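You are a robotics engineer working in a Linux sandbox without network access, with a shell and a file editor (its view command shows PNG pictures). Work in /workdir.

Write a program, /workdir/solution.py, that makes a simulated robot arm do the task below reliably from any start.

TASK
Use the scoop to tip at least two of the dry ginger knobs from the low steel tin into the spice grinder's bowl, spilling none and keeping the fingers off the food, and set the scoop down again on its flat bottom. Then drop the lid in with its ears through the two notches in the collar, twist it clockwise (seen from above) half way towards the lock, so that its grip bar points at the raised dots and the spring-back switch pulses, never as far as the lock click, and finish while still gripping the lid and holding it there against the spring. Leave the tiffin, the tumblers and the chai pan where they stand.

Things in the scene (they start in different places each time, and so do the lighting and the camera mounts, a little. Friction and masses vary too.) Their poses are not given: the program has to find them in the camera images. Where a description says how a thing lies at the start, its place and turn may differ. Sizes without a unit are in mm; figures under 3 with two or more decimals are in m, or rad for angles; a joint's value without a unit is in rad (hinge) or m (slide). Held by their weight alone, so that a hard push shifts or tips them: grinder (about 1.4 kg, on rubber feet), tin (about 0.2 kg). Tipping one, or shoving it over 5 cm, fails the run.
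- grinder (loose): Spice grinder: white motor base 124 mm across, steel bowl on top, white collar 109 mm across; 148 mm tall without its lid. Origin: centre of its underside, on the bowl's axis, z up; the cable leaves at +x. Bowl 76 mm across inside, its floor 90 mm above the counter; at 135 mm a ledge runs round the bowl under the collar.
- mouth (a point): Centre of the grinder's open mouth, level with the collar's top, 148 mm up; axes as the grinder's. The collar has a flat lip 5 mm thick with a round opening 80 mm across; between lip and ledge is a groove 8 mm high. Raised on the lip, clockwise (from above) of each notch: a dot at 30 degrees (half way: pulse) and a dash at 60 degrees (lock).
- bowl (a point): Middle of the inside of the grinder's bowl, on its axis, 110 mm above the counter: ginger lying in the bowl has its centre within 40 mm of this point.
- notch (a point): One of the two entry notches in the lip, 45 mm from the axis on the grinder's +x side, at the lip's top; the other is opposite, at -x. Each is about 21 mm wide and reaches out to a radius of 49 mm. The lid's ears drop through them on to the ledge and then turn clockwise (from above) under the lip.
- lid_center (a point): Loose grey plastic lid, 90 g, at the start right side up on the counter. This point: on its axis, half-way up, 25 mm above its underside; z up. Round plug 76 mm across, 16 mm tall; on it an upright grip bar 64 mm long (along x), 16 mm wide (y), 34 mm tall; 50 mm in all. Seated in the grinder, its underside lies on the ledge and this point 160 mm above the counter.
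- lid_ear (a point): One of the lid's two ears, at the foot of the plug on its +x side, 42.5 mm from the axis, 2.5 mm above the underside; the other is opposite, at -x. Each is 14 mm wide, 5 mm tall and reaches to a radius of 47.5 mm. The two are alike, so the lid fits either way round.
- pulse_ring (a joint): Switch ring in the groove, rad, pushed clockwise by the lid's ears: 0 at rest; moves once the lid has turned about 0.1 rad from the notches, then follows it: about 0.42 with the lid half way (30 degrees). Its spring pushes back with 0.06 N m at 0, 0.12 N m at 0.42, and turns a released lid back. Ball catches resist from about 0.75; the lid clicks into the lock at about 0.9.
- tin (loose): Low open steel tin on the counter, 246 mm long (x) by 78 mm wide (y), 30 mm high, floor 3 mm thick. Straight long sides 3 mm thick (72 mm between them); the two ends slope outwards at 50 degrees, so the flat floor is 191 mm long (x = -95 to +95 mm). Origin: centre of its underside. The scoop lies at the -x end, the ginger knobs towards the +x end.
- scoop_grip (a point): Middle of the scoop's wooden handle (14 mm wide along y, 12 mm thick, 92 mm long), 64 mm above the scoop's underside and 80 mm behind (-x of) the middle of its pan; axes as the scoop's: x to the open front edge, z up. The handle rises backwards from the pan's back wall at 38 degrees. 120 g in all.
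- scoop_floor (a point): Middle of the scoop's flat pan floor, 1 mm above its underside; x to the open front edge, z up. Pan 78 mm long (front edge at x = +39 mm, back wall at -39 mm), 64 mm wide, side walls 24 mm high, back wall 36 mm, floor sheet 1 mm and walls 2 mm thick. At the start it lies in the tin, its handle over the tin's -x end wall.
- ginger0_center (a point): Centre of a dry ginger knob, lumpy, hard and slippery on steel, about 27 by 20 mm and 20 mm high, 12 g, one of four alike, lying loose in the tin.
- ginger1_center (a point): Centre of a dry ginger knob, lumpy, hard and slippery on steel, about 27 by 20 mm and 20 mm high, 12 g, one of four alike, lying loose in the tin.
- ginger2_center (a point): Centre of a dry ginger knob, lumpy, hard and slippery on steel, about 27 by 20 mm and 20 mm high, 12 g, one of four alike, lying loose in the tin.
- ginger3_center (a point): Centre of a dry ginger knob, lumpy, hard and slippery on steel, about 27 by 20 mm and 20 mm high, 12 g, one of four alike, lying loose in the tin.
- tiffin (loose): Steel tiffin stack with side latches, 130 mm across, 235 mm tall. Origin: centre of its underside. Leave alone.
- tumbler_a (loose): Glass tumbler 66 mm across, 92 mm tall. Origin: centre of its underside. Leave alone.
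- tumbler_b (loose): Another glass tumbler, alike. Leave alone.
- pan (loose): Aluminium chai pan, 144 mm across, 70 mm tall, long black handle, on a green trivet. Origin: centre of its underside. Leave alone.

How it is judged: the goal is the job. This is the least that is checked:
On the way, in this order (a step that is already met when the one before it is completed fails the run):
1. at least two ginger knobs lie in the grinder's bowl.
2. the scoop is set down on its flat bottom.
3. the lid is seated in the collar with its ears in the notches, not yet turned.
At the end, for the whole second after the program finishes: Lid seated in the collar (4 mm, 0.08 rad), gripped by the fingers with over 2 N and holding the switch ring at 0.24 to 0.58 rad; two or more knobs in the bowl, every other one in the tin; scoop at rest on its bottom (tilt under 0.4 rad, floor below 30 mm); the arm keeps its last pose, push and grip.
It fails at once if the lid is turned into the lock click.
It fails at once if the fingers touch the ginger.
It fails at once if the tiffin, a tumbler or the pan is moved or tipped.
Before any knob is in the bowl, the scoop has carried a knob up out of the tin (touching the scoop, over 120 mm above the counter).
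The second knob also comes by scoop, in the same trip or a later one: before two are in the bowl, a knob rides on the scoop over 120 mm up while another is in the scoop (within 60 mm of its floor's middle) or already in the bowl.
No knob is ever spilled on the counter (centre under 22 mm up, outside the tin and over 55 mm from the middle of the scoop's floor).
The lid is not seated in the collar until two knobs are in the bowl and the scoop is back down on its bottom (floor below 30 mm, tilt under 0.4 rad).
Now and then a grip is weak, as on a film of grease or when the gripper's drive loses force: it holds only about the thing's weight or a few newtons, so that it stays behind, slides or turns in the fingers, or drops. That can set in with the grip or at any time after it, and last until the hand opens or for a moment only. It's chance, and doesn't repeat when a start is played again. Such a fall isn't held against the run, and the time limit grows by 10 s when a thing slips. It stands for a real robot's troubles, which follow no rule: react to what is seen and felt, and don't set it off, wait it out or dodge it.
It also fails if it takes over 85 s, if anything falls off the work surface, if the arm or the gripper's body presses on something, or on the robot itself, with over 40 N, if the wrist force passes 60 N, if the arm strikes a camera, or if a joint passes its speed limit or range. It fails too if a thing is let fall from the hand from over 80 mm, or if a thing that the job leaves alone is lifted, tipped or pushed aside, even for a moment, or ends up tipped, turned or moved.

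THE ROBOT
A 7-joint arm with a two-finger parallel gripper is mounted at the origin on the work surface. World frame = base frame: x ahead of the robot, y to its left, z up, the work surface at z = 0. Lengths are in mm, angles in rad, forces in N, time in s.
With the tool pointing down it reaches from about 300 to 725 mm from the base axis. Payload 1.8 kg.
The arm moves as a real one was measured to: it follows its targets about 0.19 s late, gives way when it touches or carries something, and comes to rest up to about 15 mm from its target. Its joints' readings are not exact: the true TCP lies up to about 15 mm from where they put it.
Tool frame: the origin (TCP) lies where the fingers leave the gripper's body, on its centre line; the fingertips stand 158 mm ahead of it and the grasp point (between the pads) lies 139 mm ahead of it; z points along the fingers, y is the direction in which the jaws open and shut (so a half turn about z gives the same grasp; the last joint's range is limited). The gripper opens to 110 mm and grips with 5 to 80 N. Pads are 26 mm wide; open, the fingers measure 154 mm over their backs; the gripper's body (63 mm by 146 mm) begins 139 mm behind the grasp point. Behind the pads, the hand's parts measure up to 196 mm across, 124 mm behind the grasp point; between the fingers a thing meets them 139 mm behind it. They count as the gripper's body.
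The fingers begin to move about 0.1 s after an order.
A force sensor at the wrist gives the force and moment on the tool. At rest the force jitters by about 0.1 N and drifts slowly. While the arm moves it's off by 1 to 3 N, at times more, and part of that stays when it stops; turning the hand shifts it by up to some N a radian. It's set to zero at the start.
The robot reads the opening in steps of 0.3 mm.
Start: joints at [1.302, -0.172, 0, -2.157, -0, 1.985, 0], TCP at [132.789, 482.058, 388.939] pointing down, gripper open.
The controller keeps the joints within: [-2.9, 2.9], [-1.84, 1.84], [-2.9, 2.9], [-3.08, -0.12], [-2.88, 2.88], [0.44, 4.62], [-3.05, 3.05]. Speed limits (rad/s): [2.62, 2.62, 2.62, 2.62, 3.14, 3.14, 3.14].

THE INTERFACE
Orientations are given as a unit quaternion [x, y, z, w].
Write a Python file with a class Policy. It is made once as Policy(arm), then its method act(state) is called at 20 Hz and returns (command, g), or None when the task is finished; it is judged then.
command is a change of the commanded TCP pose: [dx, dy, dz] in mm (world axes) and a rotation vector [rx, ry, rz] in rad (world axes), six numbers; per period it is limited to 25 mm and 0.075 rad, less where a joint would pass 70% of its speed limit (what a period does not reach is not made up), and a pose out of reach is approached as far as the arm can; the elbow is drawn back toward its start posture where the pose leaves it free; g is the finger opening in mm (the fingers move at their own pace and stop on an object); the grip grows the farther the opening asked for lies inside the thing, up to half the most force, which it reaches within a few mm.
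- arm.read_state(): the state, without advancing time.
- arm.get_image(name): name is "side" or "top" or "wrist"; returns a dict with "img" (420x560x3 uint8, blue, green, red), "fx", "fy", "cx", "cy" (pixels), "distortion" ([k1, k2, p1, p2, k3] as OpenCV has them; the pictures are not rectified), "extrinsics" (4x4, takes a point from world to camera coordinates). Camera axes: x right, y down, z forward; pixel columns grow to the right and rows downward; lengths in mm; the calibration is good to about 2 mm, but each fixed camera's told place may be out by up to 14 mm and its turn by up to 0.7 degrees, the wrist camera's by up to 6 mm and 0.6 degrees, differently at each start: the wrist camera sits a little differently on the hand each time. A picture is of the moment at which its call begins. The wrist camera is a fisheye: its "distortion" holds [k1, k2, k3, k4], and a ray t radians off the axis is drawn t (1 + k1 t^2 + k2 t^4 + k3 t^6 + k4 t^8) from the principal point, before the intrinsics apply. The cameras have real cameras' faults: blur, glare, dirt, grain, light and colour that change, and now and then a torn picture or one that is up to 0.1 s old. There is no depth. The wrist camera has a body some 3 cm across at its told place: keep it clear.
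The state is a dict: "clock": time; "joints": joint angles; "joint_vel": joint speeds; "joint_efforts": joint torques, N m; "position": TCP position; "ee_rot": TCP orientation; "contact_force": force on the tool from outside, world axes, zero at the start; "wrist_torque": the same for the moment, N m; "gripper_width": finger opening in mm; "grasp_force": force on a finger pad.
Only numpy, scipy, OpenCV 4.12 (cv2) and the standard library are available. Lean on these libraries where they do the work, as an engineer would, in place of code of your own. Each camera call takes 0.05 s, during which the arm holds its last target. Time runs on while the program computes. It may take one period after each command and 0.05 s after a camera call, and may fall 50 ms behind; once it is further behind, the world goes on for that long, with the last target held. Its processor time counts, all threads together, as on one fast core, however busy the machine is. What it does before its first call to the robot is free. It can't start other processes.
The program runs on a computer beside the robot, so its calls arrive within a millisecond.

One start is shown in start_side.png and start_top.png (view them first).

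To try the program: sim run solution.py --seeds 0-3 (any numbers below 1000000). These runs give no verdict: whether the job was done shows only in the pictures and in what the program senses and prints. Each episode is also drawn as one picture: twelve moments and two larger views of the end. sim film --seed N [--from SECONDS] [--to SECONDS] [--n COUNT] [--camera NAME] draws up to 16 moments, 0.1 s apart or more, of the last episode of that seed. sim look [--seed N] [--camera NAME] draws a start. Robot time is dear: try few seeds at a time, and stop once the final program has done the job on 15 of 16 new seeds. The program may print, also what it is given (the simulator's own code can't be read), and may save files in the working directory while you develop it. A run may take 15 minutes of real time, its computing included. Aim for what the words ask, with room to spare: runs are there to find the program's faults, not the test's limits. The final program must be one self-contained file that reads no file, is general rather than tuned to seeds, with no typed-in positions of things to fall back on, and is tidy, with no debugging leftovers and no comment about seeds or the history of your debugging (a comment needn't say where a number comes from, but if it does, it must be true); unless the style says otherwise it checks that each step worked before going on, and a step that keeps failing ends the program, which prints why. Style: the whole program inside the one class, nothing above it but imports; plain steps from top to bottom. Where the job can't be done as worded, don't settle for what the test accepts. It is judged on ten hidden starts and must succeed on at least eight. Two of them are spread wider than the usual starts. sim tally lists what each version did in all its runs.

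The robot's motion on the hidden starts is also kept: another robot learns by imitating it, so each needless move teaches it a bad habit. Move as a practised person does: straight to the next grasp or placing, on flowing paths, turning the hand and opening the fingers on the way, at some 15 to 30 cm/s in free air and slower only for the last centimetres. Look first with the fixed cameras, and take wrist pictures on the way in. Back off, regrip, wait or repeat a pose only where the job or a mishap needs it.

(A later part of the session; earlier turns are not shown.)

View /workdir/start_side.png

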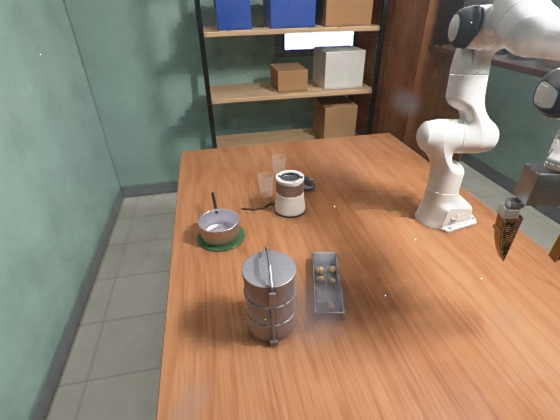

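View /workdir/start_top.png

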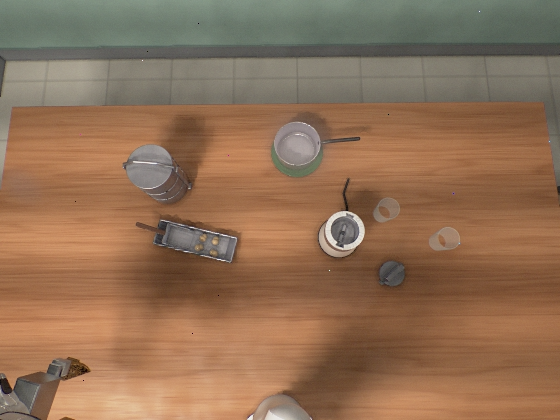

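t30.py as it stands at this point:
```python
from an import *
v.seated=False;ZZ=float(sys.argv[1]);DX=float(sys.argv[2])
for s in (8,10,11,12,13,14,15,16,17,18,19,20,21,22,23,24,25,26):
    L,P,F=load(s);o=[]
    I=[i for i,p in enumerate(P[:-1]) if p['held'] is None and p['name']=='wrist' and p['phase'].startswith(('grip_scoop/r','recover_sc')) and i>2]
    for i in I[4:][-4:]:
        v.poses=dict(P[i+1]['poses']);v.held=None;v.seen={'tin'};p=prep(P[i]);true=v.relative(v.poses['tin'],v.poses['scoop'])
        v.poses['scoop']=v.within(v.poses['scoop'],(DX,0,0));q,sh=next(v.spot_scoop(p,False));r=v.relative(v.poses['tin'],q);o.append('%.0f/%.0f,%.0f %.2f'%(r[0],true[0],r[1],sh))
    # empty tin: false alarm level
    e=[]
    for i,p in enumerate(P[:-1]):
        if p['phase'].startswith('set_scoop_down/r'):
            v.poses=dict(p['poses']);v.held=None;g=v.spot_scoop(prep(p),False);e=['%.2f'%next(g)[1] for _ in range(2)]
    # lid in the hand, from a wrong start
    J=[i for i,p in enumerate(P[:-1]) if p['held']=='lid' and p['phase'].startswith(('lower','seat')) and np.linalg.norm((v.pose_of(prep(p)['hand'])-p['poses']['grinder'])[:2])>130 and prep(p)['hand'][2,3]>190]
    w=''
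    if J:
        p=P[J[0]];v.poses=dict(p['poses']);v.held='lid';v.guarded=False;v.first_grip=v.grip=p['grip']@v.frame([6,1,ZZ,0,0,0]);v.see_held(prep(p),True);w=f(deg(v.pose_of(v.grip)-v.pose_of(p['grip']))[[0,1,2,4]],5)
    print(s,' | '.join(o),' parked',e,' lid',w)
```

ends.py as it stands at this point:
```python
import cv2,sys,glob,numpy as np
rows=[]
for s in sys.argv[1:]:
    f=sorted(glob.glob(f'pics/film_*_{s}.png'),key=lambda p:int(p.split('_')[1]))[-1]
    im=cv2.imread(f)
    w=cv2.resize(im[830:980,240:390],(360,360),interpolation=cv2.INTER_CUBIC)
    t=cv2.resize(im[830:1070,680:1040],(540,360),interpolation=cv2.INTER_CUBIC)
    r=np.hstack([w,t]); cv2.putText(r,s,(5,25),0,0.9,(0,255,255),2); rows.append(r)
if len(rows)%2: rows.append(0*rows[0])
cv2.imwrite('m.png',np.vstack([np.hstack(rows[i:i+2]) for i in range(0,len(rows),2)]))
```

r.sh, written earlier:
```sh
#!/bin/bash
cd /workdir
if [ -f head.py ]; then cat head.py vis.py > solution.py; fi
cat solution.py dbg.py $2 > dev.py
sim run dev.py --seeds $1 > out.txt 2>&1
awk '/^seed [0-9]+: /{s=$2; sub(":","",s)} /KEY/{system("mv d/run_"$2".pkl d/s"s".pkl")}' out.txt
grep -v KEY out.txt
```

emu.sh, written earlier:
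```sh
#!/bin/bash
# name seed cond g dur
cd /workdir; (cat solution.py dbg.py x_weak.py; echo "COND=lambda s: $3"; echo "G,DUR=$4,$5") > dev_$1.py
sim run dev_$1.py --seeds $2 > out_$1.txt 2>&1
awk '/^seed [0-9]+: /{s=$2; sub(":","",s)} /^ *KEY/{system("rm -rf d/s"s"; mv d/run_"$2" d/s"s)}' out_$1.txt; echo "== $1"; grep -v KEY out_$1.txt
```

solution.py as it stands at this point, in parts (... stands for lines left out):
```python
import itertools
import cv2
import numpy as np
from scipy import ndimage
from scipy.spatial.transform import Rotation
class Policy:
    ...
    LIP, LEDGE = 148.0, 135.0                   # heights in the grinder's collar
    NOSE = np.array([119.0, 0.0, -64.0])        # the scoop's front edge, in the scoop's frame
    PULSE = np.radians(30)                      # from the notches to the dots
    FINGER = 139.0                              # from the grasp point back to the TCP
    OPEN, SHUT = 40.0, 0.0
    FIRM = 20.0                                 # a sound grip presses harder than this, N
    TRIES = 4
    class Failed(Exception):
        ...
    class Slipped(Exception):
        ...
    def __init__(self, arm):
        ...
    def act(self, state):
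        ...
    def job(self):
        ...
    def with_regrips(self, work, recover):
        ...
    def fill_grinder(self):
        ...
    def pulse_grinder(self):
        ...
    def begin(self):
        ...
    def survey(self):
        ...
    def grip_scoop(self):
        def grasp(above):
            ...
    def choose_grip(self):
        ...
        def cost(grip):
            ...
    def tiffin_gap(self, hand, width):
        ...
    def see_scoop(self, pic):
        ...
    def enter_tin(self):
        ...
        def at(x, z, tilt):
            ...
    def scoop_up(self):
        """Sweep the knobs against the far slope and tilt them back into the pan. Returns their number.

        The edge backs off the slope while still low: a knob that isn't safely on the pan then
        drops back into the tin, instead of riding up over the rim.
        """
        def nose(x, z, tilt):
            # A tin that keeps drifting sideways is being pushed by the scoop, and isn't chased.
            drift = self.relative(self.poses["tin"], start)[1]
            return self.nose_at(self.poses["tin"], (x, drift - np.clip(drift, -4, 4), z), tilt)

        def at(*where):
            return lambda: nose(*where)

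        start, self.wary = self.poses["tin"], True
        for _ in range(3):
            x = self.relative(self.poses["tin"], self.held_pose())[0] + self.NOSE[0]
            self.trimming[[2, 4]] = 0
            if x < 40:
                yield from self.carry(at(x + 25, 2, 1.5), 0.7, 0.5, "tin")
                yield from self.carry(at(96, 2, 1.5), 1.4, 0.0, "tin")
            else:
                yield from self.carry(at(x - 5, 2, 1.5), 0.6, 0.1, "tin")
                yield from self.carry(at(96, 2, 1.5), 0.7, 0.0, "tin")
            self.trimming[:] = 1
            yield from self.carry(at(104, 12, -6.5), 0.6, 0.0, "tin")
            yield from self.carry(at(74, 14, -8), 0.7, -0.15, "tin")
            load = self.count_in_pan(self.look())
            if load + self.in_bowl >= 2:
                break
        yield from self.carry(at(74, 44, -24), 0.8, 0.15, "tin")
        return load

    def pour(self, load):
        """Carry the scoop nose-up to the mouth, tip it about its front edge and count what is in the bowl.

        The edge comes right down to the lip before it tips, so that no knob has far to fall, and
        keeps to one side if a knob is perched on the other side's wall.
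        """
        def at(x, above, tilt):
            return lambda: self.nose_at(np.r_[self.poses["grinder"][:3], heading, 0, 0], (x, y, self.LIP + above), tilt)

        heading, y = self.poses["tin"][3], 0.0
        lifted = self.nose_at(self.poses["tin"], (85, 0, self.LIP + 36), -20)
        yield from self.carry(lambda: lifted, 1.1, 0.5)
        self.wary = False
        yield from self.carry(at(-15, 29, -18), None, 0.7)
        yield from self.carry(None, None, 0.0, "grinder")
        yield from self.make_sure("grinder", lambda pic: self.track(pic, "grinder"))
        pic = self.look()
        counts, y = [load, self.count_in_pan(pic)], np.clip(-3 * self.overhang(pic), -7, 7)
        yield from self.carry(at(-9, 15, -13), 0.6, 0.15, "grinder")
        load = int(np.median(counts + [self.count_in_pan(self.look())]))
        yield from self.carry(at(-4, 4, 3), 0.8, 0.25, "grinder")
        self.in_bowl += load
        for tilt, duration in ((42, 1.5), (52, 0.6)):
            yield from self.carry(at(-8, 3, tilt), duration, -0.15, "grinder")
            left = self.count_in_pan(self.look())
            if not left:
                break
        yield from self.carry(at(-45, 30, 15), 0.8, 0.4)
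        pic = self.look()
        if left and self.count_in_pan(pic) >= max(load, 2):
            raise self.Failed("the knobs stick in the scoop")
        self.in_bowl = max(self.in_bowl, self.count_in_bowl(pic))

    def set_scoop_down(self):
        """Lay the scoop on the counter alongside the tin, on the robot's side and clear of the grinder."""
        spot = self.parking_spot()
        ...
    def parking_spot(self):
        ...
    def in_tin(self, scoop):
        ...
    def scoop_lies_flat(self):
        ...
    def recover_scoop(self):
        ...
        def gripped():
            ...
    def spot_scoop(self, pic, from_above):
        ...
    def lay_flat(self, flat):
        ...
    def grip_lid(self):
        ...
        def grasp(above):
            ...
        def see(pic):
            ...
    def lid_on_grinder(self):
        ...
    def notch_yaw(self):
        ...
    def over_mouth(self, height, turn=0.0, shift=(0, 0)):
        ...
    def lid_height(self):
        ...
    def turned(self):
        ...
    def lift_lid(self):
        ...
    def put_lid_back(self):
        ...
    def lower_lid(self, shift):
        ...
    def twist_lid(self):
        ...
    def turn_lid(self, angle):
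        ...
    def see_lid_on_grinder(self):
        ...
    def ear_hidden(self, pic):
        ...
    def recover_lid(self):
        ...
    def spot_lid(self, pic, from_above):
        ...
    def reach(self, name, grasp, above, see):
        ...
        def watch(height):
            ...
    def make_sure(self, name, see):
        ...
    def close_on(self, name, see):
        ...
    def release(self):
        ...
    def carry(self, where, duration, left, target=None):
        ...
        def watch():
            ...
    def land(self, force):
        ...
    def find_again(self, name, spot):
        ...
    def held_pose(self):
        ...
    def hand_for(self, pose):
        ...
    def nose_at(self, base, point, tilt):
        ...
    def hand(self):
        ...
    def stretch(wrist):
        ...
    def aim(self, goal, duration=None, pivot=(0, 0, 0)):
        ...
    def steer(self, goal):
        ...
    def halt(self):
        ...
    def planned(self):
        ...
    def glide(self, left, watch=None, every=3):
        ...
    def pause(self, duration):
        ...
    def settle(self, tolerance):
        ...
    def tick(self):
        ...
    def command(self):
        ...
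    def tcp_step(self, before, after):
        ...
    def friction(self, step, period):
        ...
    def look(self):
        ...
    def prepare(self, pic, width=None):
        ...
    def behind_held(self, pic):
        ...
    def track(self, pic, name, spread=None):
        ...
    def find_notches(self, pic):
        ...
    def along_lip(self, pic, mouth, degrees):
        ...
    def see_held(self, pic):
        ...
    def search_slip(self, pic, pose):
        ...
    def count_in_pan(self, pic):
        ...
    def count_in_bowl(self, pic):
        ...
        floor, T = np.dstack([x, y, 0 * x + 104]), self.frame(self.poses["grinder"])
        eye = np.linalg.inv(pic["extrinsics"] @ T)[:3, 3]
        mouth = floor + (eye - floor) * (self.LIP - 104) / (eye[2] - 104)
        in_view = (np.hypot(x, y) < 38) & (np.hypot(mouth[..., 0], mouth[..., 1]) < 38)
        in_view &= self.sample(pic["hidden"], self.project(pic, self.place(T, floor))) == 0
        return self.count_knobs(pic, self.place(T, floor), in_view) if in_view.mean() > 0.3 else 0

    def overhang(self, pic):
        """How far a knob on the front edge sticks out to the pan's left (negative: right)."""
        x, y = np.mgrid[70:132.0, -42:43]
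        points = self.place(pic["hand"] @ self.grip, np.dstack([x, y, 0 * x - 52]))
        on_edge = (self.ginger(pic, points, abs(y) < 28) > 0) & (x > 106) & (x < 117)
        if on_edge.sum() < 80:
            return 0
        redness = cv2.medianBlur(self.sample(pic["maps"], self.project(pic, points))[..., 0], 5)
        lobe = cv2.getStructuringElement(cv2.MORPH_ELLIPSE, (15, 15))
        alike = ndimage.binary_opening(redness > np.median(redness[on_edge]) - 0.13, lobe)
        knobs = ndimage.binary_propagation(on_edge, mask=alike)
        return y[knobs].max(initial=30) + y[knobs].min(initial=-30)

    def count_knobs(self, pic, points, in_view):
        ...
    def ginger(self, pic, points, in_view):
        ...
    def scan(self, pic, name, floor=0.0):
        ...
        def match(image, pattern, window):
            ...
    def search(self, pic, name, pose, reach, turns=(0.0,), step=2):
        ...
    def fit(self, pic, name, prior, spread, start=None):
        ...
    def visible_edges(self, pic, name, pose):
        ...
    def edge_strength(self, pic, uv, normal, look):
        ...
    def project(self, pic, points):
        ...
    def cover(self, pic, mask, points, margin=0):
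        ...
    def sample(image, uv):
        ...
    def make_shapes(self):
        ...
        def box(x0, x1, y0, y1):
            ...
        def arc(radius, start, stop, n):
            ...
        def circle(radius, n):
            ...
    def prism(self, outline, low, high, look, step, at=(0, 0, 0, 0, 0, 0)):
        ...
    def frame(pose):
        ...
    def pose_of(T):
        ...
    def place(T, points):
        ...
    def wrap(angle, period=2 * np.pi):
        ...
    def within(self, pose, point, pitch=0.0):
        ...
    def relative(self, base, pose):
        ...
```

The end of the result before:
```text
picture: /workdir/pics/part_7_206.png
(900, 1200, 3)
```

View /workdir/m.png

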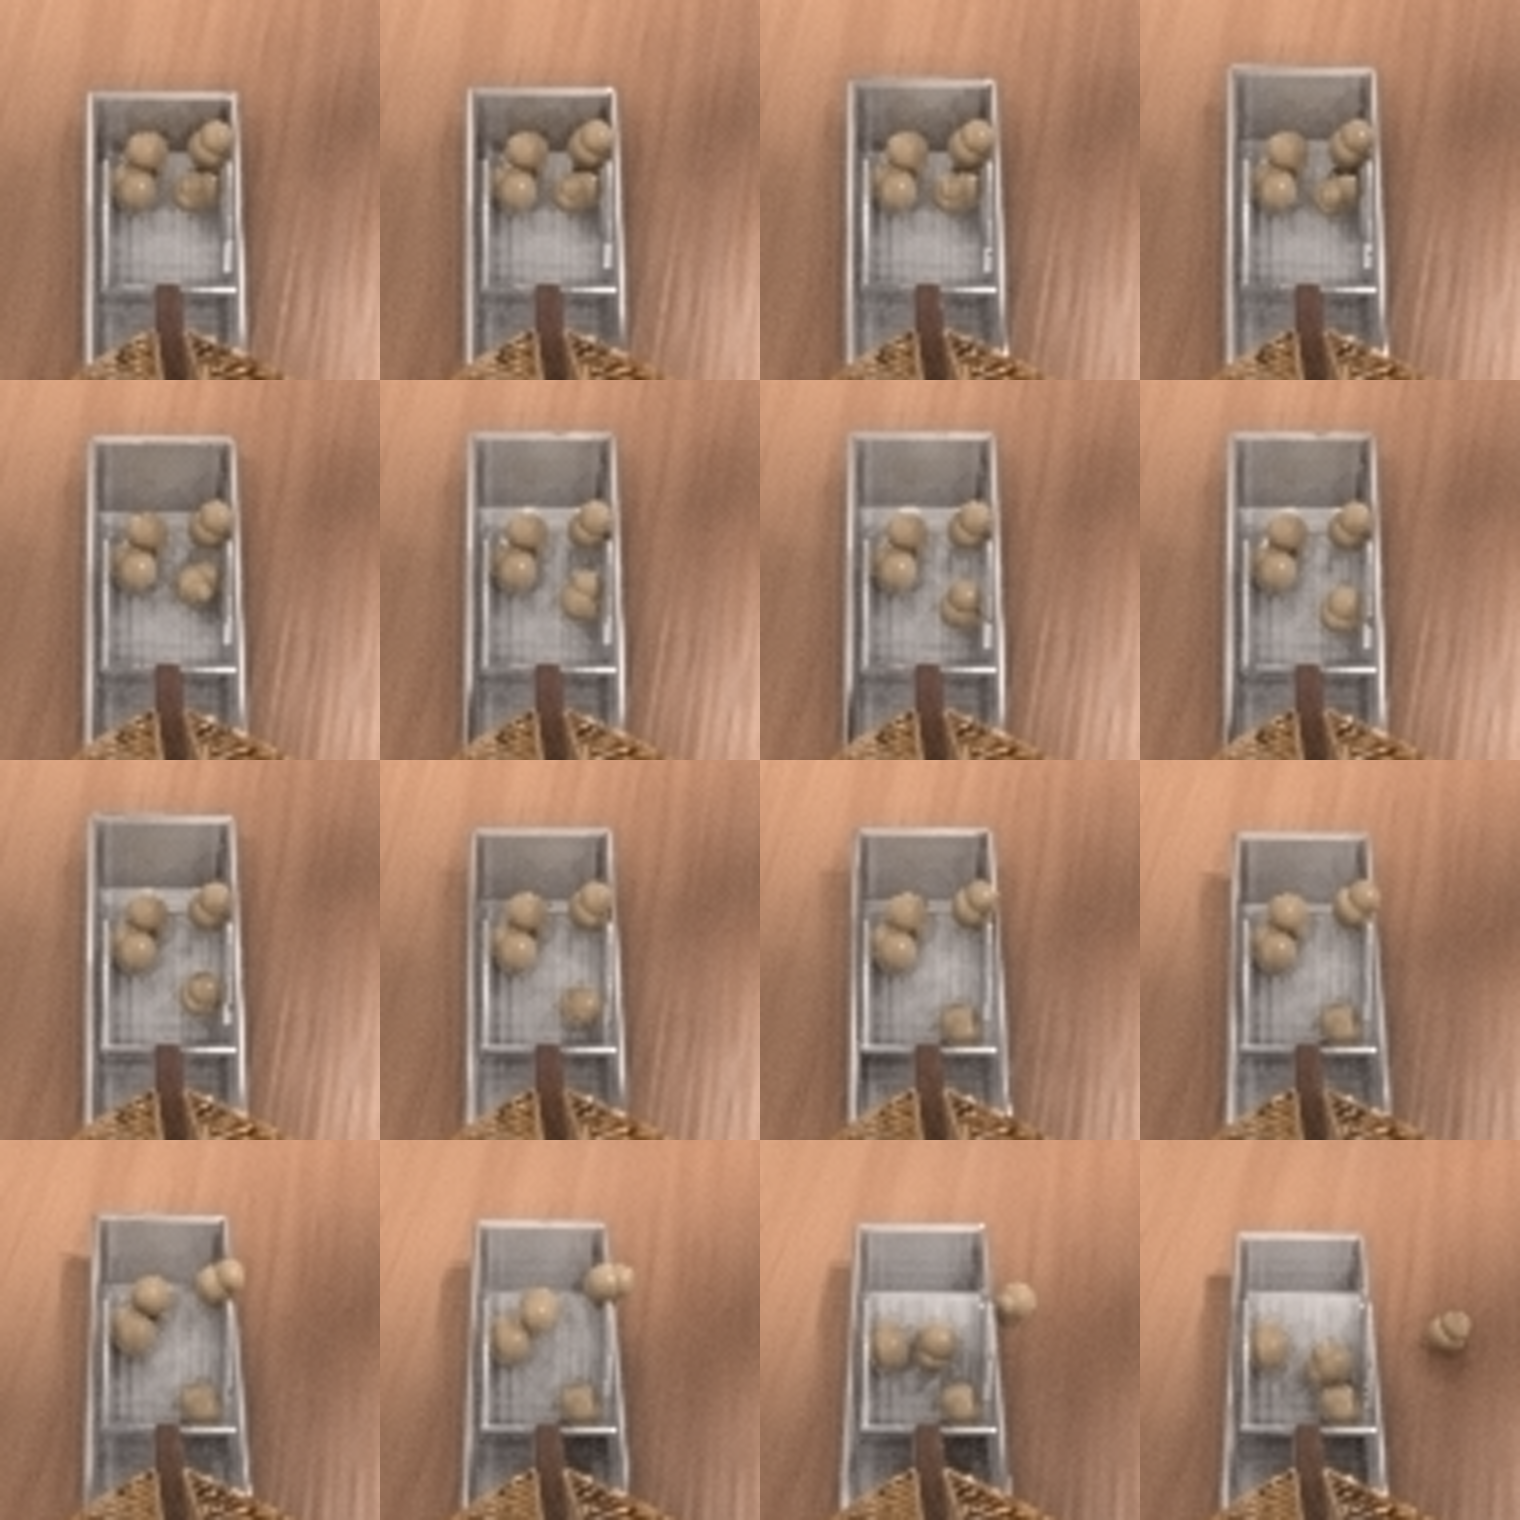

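```bash
cd /workdir; ls d; cat t27.py; cat r.sh emu.sh; cat dbg*.py | head -80; ls pics | wc -l; ls pics | grep film | tail -50 | tr '\n' ' '
```

```text
ex1.pkl
g1799223927093968922.pkl
g1799223979112081403.pkl
g1799223979184966965.pkl
g1799223979331330907.pkl
g1799223979577482617.pkl
g1799223988019856101.pkl
g1799223991018215526.pkl
g1799223991540384908.pkl
g1799223992483555175.pkl
g1799223998885386730.pkl
g1799224001956686474.pkl
g1799224002805864187.pkl
s0
s1
s10
s102
s103
s105
s106
s11
s12
s13
s14
s15
s16
s17
s18
s19
s2
s20
s21
s22
s23
s24
s25
s26
s3
s4
s5
s6
s7
s8
s9
from an import *
for s in (0,8,9,10,11,12,13,14,15,16,17,18,19,20,21,22,23,24,25,26):
    L,P,F=load(s);o='';b=''
    for i,p in enumerate(P[:-1]):
        if p['held']=='scoop' and p['grip'] is not None and 'close' not in p['phase']:
            v.grip=p['grip'];n=v.count_in_pan(prep(p));ph=p['phase'][:2]
            if ph!=P[i-1]['phase'][:2]: o+=' '+ph+':'
            o+=str(n)
            if ph=='po' and P[i+1]['phase'][:2]!='po':
                v.poses=dict(p['poses']);v.held='scoop';v.seen={'grinder'};v.seated=False;v.notch_votes=np.zeros(90);b=v.count_in_bowl(prep(p))
    print(s,o,'bowl',b)
#!/bin/bash
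cd /workdir
if [ -f head.py ]; then cat head.py vis.py > solution.py; fi
cat solution.py dbg.py $2 > dev.py
sim run dev.py --seeds $1 > out.txt 2>&1
awk '/^seed [0-9]+: /{s=$2; sub(":","",s)} /^ *KEY/{system("rm -rf d/s"s"; mv d/run_"$2" d/s"s)}' out.txt
grep -v KEY out.txt
#!/bin/bash
# name seed cond g dur
cd /workdir; (cat solution.py dbg.py x_weak.py; echo "COND=lambda s: $3"; echo "G,DUR=$4,$5") > dev_$1.py
sim run dev_$1.py --seeds $2 > out_$1.txt 2>&1
awk '/^seed [0-9]+: /{s=$2; sub(":","",s)} /^ *KEY/{system("rm -rf d/s"s"; mv d/run_"$2" d/s"s)}' out_$1.txt; echo "== $1"; grep -v KEY out_$1.txt


import os,pickle, time as _t, sys
Base = Policy
class Policy(Base):
    def __init__(s, arm):
        super().__init__(arm); s.L=[]; s.P=[]; s.F=[]; s.phase=''
        get=arm.get_image
        class A:
            def get_image(_, n):
                p=get(n); s.P.append(dict(p,name=n,clock=s.state['clock'],w=s.state['gripper_width'],phase=s.stack(),grip=getattr(s,'grip',None),held=getattr(s,'held',None),poses=dict(getattr(s,'poses',{})))); p=dict(p); p['id']=len(s.P)-1; return p
            def read_state(_): return arm.read_state()
        s.arm=A()
    def stack(s):
        g=s.steps;o=[]
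        while g is not None and hasattr(g,'gi_code'):
            o.append(g.gi_code.co_name);g=g.gi_yieldfrom
        return '/'.join([x for x in o if x not in ('job','with_regrips','fill_grinder','pulse_grinder','glide','tick','carry')]) or s.phase
    def fit(s,pic,name,prior,*a,**k):
        r=super().fit(pic,name,prior,*a,**k); s.F.append((pic['id'],name,np.array(prior),r[0].copy(),r[1])); return r
    def act(s,st):
        try: r=super().act(st)
        except Exception:
            import traceback; print(traceback.format_exc()); r=None
        s.phase=s.stack()
        s.L.append(dict(st,phase=s.phase,hand=s.pose_of(s.hand()),err=s.error.copy(),trim=s.trim.copy(),goal=s.goal.copy(),cmd=r))
        if r is None:
            key='%d_%d'%tuple(np.round(s.P[1]['extrinsics'][:2,3]*10))
            os.makedirs('/workdir/d/run_'+key,exist_ok=True)
            for i in range(0,len(s.P),50): pickle.dump(s.P[i:i+50],open('/workdir/d/run_%s/p%04d.pkl'%(key,i),'wb'))
            pickle.dump((s.L,s.F,s.mount),open('/workdir/d/run_%s/log.pkl'%key,'wb')); print('KEY',key)
        return r
93
film_41_8.png film_41_9.png film_45_0.png film_45_12.png film_45_13.png film_45_9.png film_49_12.png film_49_13.png film_49_15.png film_49_9.png film_53_13.png film_53_16.png film_53_17.png film_53_18.png film_57_17.png film_57_18.png film_57_19.png film_57_20.png film_61_17.png film_61_21.png film_61_22.png film_61_23.png film_65_23.png film_65_24.png film_65_25.png film_65_26.png film_66_24.png film_67_26.png film_68_23.png film_69_25.png film_77_100.png film_77_101.png film_77_102.png film_77_103.png film_77_104.png film_77_105.png film_77_106.png film_77_23.png film_78_105.png film_79_103.png film_80_102.png film_81_106.png film_89_200.png film_89_201.png film_89_202.png film_89_203.png film_89_204.png film_89_205.png film_89_206.png film_89_207.png
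```

```bash
cd /workdir; cat an.py | head -40; cat > t30.py <<'E'
from an import *
T=[]
for s in (0,8,9,10,11,12,13,14,15,16,17,18,19,20,21,22,23,24,25,26,102,103,105,106):
    L,P,F=load(s)
    c=[p for p in P if p['phase'].startswith('scoop_up') and p['held']=='scoop']
    # pictures at the back-off
    best=None
    for p in c:
        pr=prep(p); sc=v.pose_of(pr['hand']@p['grip']); n=v.relative(p['poses']['tin'],v.within(sc,v.NOSE))
        if n[2]>8 and n[2]<22: best=(p,pr,n)
    if not best: continue
    p,pr,n=best
    x,y=np.mgrid[140:35:-0.4,48:-48:-0.4]
    im=v.sample(p['img'],v.project(pr,v.place(pr['hand']@p['grip'],np.dstack([x,y,0*x-54])))).copy()
    cv2.rectangle(im,(40,int(21/0.4)),(200,int(99/0.4)),(0,255,0),1)
    cv2.putText(im,'%d x%.0f z%.0f'%(s,n[0],n[2]),(3,15),0,0.5,(0,255,255),1);T.append(im)
while len(T)%6:T.append(0*T[0])
cv2.imwrite('m.png',np.vstack([np.hstack(T[i:i+6]) for i in range(0,len(T),6)]))
E
python3 t30.py; cp m.png m2.png; python3 ends.py 100 101 102 103 104 105 106 23
```

View /workdir/m2.png

View /workdir/m.png

```text
from util import *
import sys,os
exec(open('solution.py').read())
v=Policy(None)
def load(s):
    L,F,v.mount=pickle.load(open(f'd/s{s}/log.pkl','rb'))
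    P=sum([pickle.load(open(f,'rb')) for f in sorted(glob.glob(f'd/s{s}/p*.pkl'))],[])
    for x in L+P:
        if not isinstance(x['phase'],str): x['phase']='?'
    if any(p['phase']=='?' for p in P):
        st=0
        for p in P:
            if p['held']=='lid': p['phase']='seat_lid'
            elif p['held']=='scoop' and p['grip'] is not None:
                h=v.pose_of(prep(p)['hand']@p['grip'])
                if st==0 and h[2]>100: st=1
                if st==1 and h[4]>.65: st=2
                if st==2 and h[4]<.6: st=3
                p['phase']=['scoop_up','pour','pour','set'][st]
    return L,P,F
def deg(p): return np.r_[p[:3],np.degrees(p[3:])]
def f(a,w=6,d=1): return ' '.join('%*.*f'%(w,d,x) for x in a)
def prep(p): return v.prepare(dict(p),p['w'] if p['name']=='wrist' else None)
def draw(p,items=(),Z=2,box=(190,10,200,290),txt=''):
    pic=prep(p)
    im=cv2.resize(pic['img'],None,fx=Z,fy=Z,interpolation=cv2.INTER_CUBIC)
    g=max(1,220/np.percentile(pic['img'],99));im=cv2.convertScaleAbs(im,alpha=g)
    for n,q in items:
        _,uv,nn,lk=v.visible_edges(pic,n,q)
        for u,l in zip(uv,lk): cv2.circle(im,tuple(np.round((u+.5)*Z-.5).astype(int)),1,(255,0,0) if l[0] else (0,255,0) if l[1] else (0,0,255),-1)
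    x,y,W,H=box;im=im[int(y*Z):int(y*Z)+int(H*Z),int(x*Z):int(x*Z)+int(W*Z)].copy()
    cv2.putText(im,'%.2f %s'%(p['clock'],txt),(3,14),0,.5,(0,0,0),3);cv2.putText(im,'%.2f %s'%(p['clock'],txt),(3,14),0,.5,(255,255,255),1)
    return im
def grid(O,n,fn='m.png'):
    O=O+[O[0]*0]*(-len(O)%n);cv2.imwrite(fn,np.vstack([np.hstack(O[i:i+n]) for i in range(0,len(O),n)]))
if __name__=='__main__':
    c=sys.argv[1];L,P,F=load(sys.argv[2]);a=sys.argv[3:]
    t0,t1=(float(a[0]),float(a[1])) if a else (0,999)
    if c=='fits':
        for i,n,pr,q,sh in F:
```

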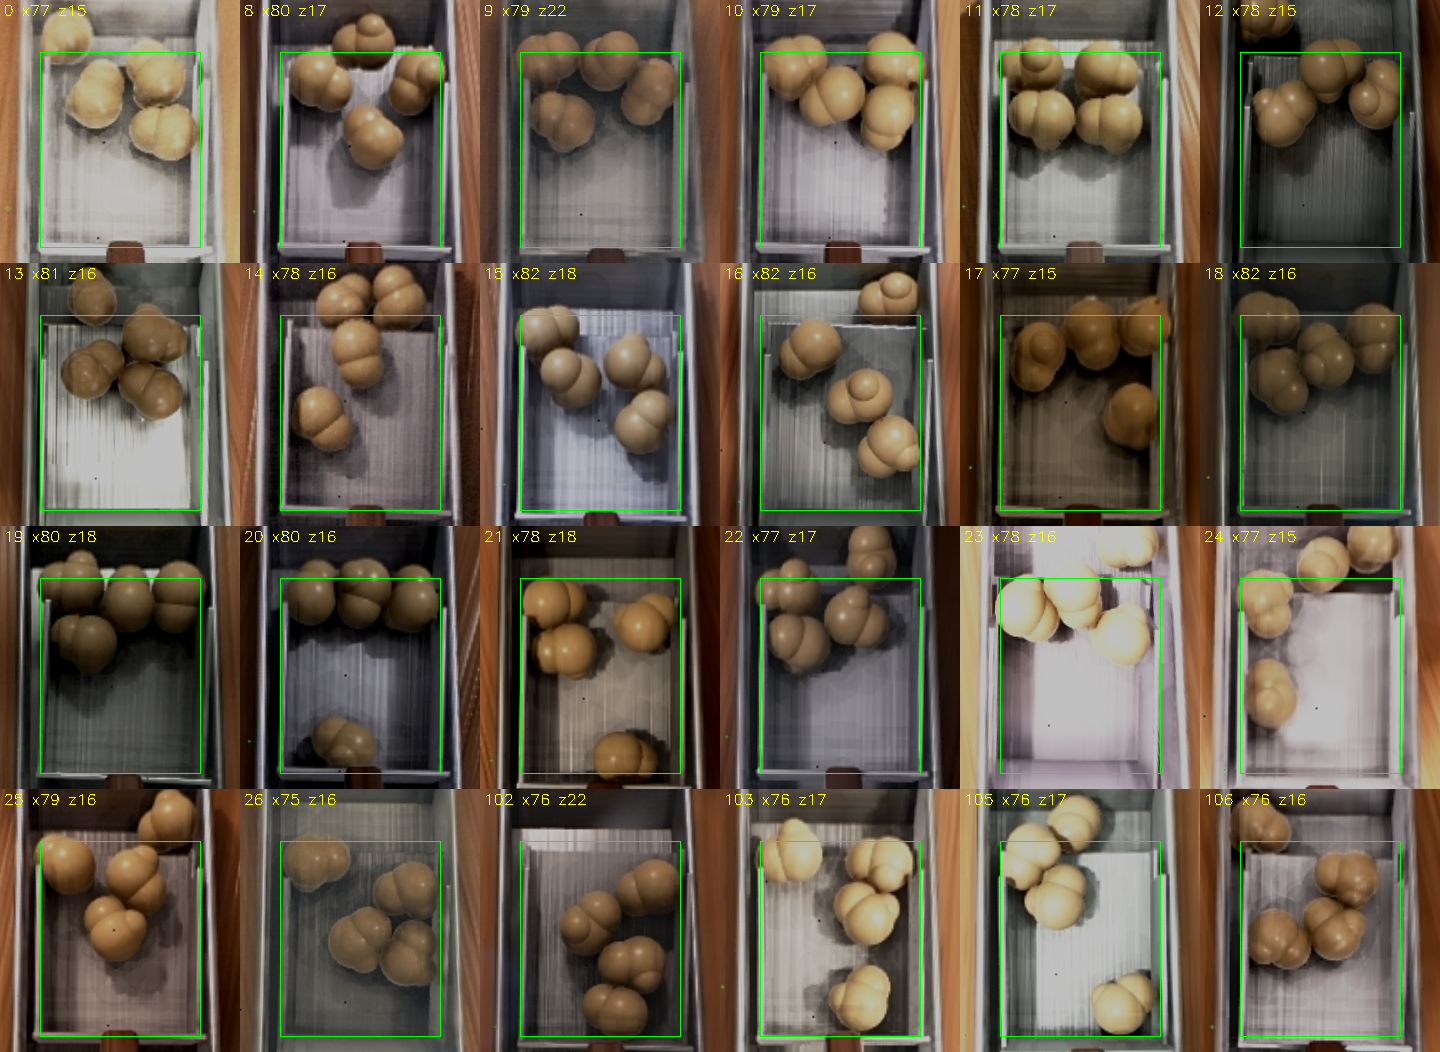

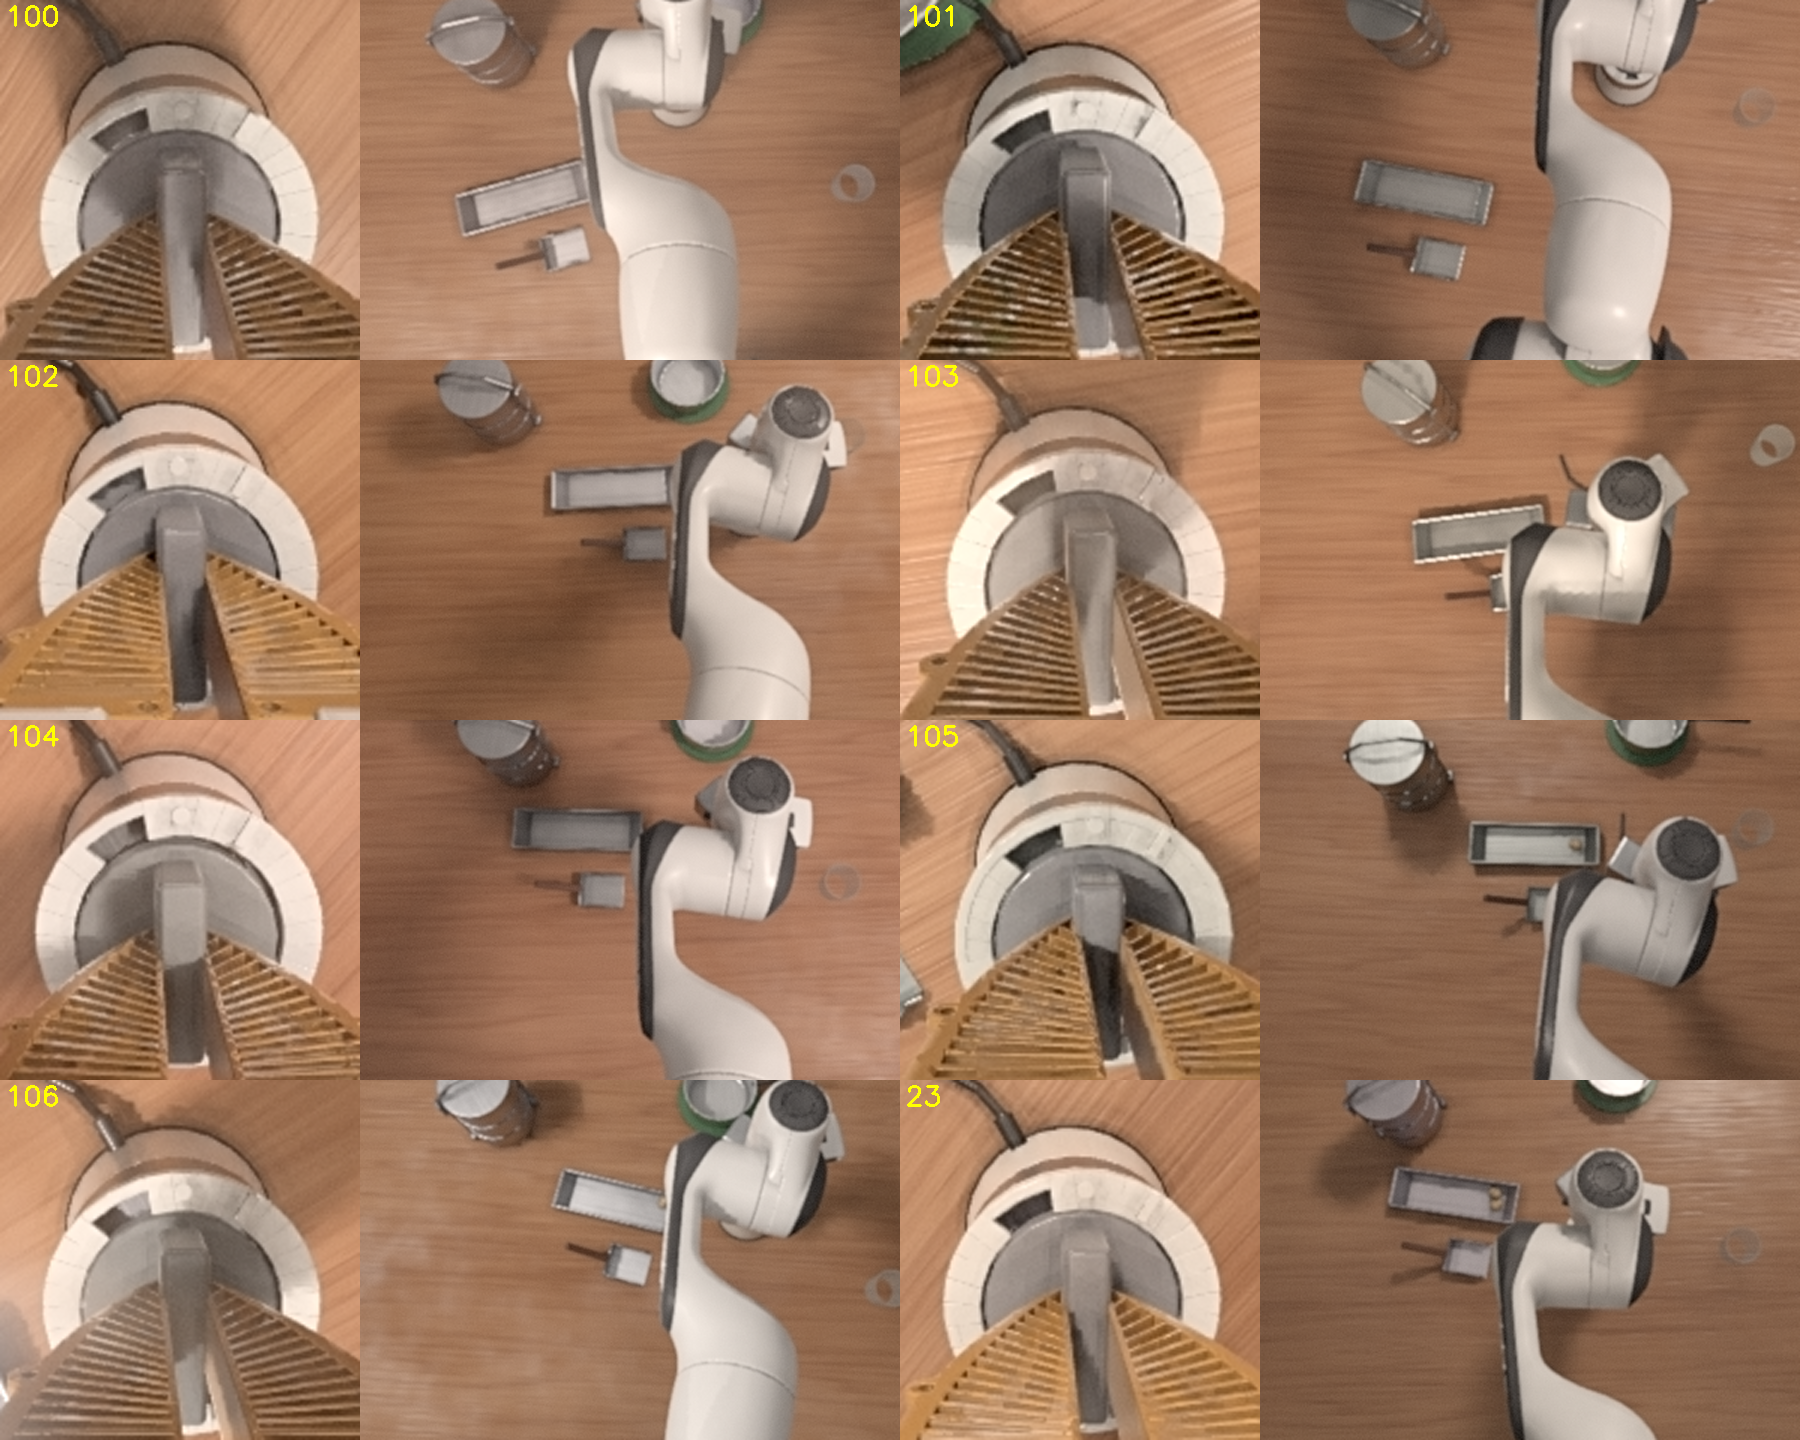

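```bash
cd /workdir; cat > x_lift.py <<'E'

_B=Policy
class Policy(_B):
    def pour(s, load):
        lifted = s.nose_at(s.poses["tin"], (85, 0, s.LIP + 36), -20)
        yield from s.carry(lambda: lifted, 1.1, -0.2, "tin")
        print('load',load,s.count_in_pan(s.look()))
        raise s.Failed('end of test')
E
cat > lift.sh <<'E'
#!/bin/bash
# name src seeds
cd /workdir; cat $2 x_lift.py dbg.py > dev_$1.py
sim run dev_$1.py --seeds $3 > out_$1.txt 2>&1
awk '/^seed [0-9]+: /{s=$2; sub(":","",s)} /^ *KEY/{system("rm -rf d/s"s"'$1'; mv d/run_"$2" d/s"s"'$1'")}' out_$1.txt; grep -v "KEY\|drawn" out_$1.txt
E
chmod +x lift.sh; cat > t31.py <<'E'
from an import *
T=[]
for s in sys.argv[1:]:
    L,P,F=load(s);R=[]
    on=False
    for p in P:
        if p['held']!='scoop' or p['grip'] is None: continue
        pr=prep(p); sc=v.pose_of(pr['hand']@p['grip']); n=v.relative(p['poses']['tin'],v.within(sc,v.NOSE))
        on|=n[2]>9 and n[0]<100
        if not on: continue
        x,y=np.mgrid[140:35:-0.6,54:-54:-0.6]
        im=v.sample(p['img'],v.project(pr,v.place(pr['hand']@p['grip'],np.dstack([x,y,0*x-54])))).copy()
        cv2.rectangle(im,(int(22/.6),int(21/0.6)),(int(86/.6),int(99/0.6)),(0,255,0),1)
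        cv2.putText(im,'%s %.1f x%.0f y%.0f z%.0f'%(s,p['clock'],n[0],n[1],n[2]),(1,10),0,0.38,(0,255,255),1)
        cv2.putText(im,'p%.0f r%.0f'%tuple(np.degrees(n[4:])),(1,170),0,0.38,(0,255,255),1);R.append(im)
    if len(R)>20: R=R[:20]
    R+=[0*R[0]]*(-len(R)%10);T+=R
grid(T,10)
E
./lift.sh a solution.py 206; python3 t31.py 206a
```

View /workdir/m.png

```text
seed 206: ran (11.63 s, 0.43 s of it while the program computed)
  peaks (forces smoothed over 0.04 s; joint_speed as a share of its limit): {'wrist_N': 3.43, 'joint_speed': 0.41}
  printed:
    load 4 3
    Stopped: end of test
1 run
```

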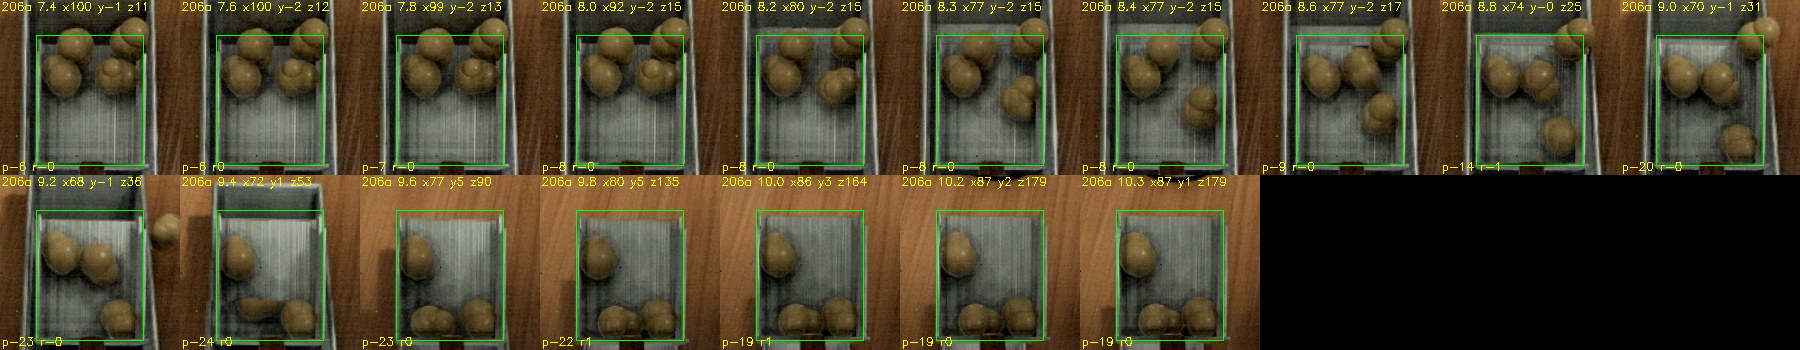

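```bash
cd /workdir; cat > t32.py <<'E'
from an import *
T=[]
for s in (0,8,9,10,11,12,13,14,15,16,17,18,19,20,21,22,23,24,25,26,102,103,105,106,'206a'):
    L,P,F=load(s)
    c=[p for p in P if p['phase'].startswith('scoop_up') and p['held']=='scoop']
    best=None
    for p in c:
        pr=prep(p); sc=v.pose_of(pr['hand']@p['grip']); n=v.relative(p['poses']['tin'],v.within(sc,v.NOSE))
        if n[2]>8 and n[0]<84 and not best: best=(p,pr,n)
    if not best: continue
    p,pr,n=best
    x,y=np.mgrid[44:135.0,-36:37]
    pts=v.place(pr['hand']@p['grip'],np.dstack([x,y,0*x-54]))
    g=v.ginger(pr,pts,(abs(y)<=30)&(x<116))
    # unmasked
    blue,green,_=cv2.split(cv2.medianBlur(v.sample(pr["img"],v.project(pr,pts)),5)*1.0)
    g=v.ginger(pr,pts,abs(y)<=33)
    m=[g[(x>=111)&(x<=121)&(k*y>=27)&(k*y<=33)].mean() for k in (1,-1)]
    im=v.sample(p['img'],v.project(pr,pts)).copy()
    im=cv2.resize(im[::-1,::-1],None,fx=3,fy=3,interpolation=cv2.INTER_CUBIC)
    cs,_=cv2.findContours(cv2.resize(g[::-1,::-1].astype(np.uint8),None,fx=3,fy=3,interpolation=0),1,1);cv2.drawContours(im,cs,-1,(0,0,255),1)
    for a in (3,63): cv2.rectangle(im,(a*3,13*3),((a+7)*3,24*3),(0,255,0),1)
    cv2.putText(im,'%s %.2f %.2f y%.0f'%(s,*m,n[1]),(3,265),0,0.55,(0,255,255),2);T.append(im)
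grid(T,7)
E
python3 t32.py
```

View /workdir/m.png

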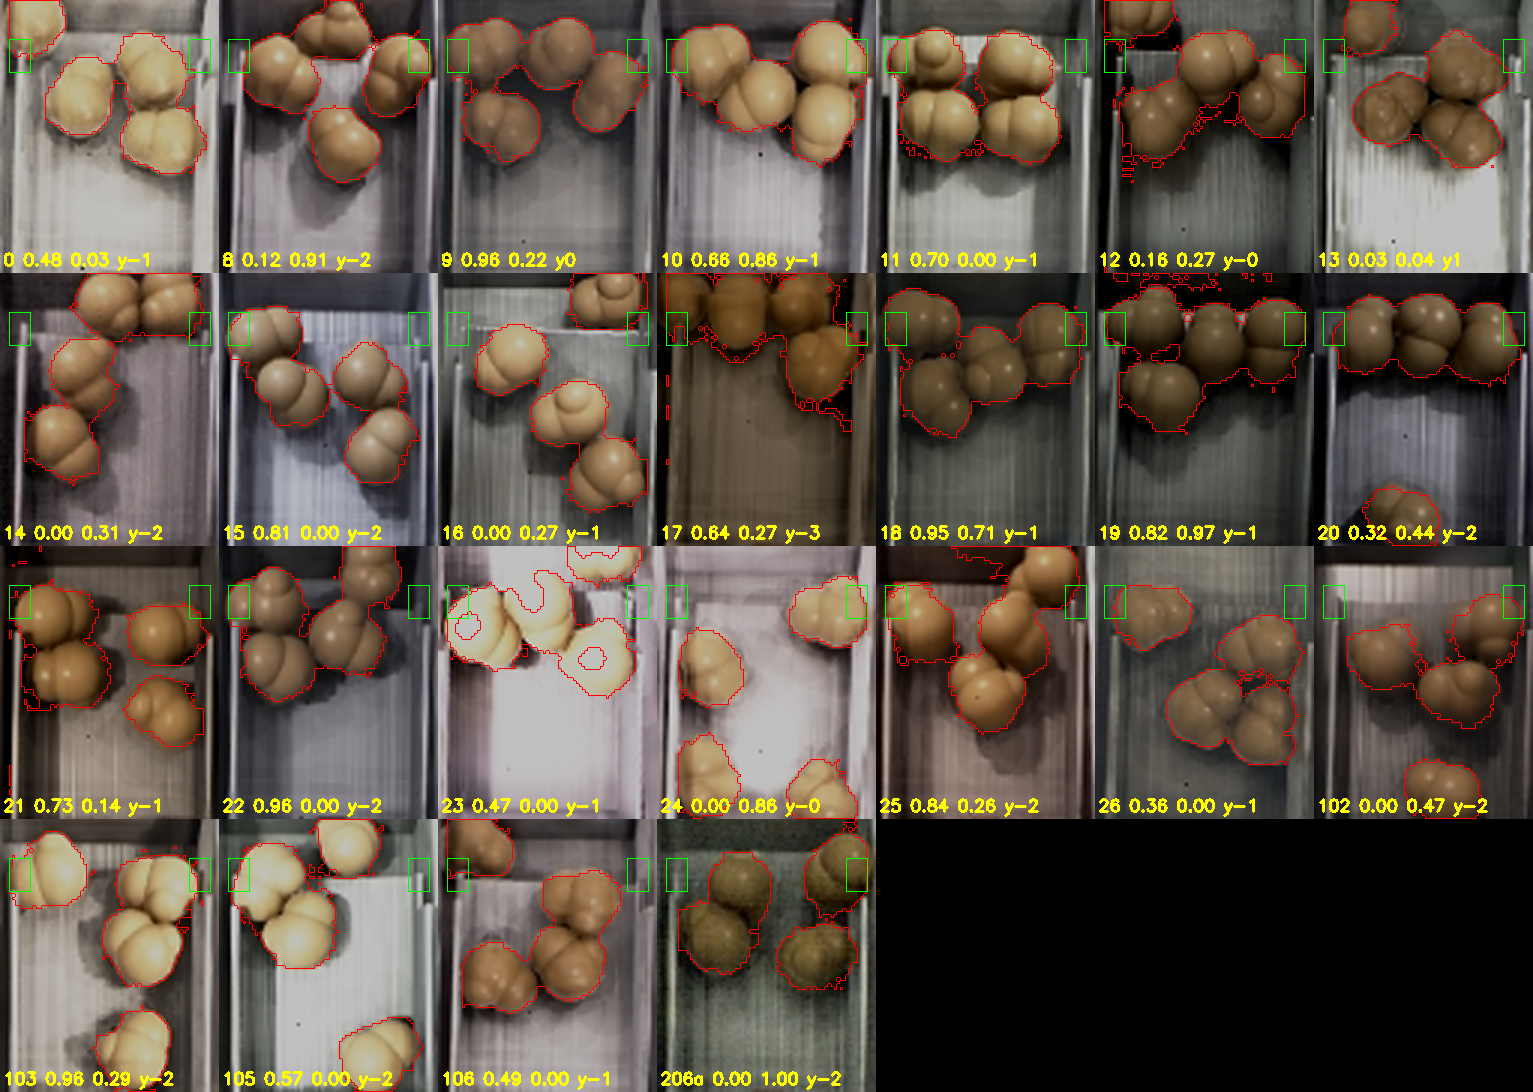

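```bash
cd /workdir; python3 - <<'E'
s=open('solution.py').read()
a='''            load = self.count_in_pan(self.look())
            if load + self.in_bowl >= 2:
                break
'''
b='''            pic = self.look()
            if self.perched(pic):
                yield from self.carry(at(58, 4, 5), 0.5, -0.05, "tin")
                yield from self.carry(at(60, 14, -8), 0.5, -0.2, "tin")
                pic = self.look()
            load = self.count_in_pan(pic)
            if load + self.in_bowl >= 2 and not self.perched(pic):
                break
'''
assert a in s; s=s.replace(a,b)
a='''        drops back into the tin, instead of riding up over the rim.
'''
b='''        drops back into the tin, instead of riding up over the rim. A knob perched on a corner,
        which only the tin's wall keeps there, is shed with a dip of the nose.
'''
assert a in s; s=s.replace(a,b)
a='''    def overhang(self, pic):
'''
b='''    def perched(self, pic):
        """Whether a knob sits on a front corner of the pan, ahead of the side wall."""
        x, y = np.mgrid[44:126.0, -34:35]
        ginger = self.ginger(pic, self.place(pic["hand"] @ self.grip, np.dstack([x, y, 0 * x - 54])), x > 0)
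        return max(ginger[(x > 111) & (side * y > 27)].mean() for side in (-1, 1)) > 0.7

    def overhang(self, pic):
'''
s=s.replace(a,b)
open('solution.py','w').write(s)
E
cat > t33.py <<'E'
from an import *
for s in sys.argv[1:]:
    L,P,F=load(s);o=[]
    for p in P:
        if not(p['phase'].startswith('scoop_up') and p['held']=='scoop'): continue
        pr=prep(p); sc=v.pose_of(pr['hand']@p['grip']); n=v.relative(p['poses']['tin'],v.within(sc,v.NOSE))
        if 9<n[2]<19 and n[0]<84:
            x, y = np.mgrid[44:126.0, -34:35]
            g = v.ginger(pr, v.place(pr["hand"] @ p['grip'], np.dstack([x, y, 0 * x - 54])), x > 0)
            o.append('%.2f'%max(g[(x > 111) & (side * y > 27)].mean() for side in (-1, 1)))
    print(s,*o)
E
python3 t33.py 0 8 9 10 11 12 13 14 15 16 17 18 19 20 21 22 23 24 25 26 102 103 105 106 206a
```

```text
0 0.63 0.68 0.42
8 0.64 0.42
9 0.80 0.77
10 0.60 0.62
11 0.41 0.37
12 0.35 0.11 0.14
13 0.00 0.00 0.00
14 0.30 0.10 0.00
15 0.48
16 0.42 0.43
17 0.77 0.58 0.54 0.43 0.94 0.92 0.92
18 0.95 0.99
19 0.84 0.63
20 0.18 0.20
21 0.47 0.44 0.38
22 0.70 0.70 0.70 0.69
23 0.26 0.29 0.27
24 0.60 0.57 0.86 0.79 0.45
25 0.56 0.64 0.63 0.62
26 0.16 0.21 0.18
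102 0.24 0.01 0.00
103 0.67 0.58 0.55
105 0.30 0.33 0.30
106 0.61 0.64 0.76
206a 1.00 0.99 0.98 1.00
```

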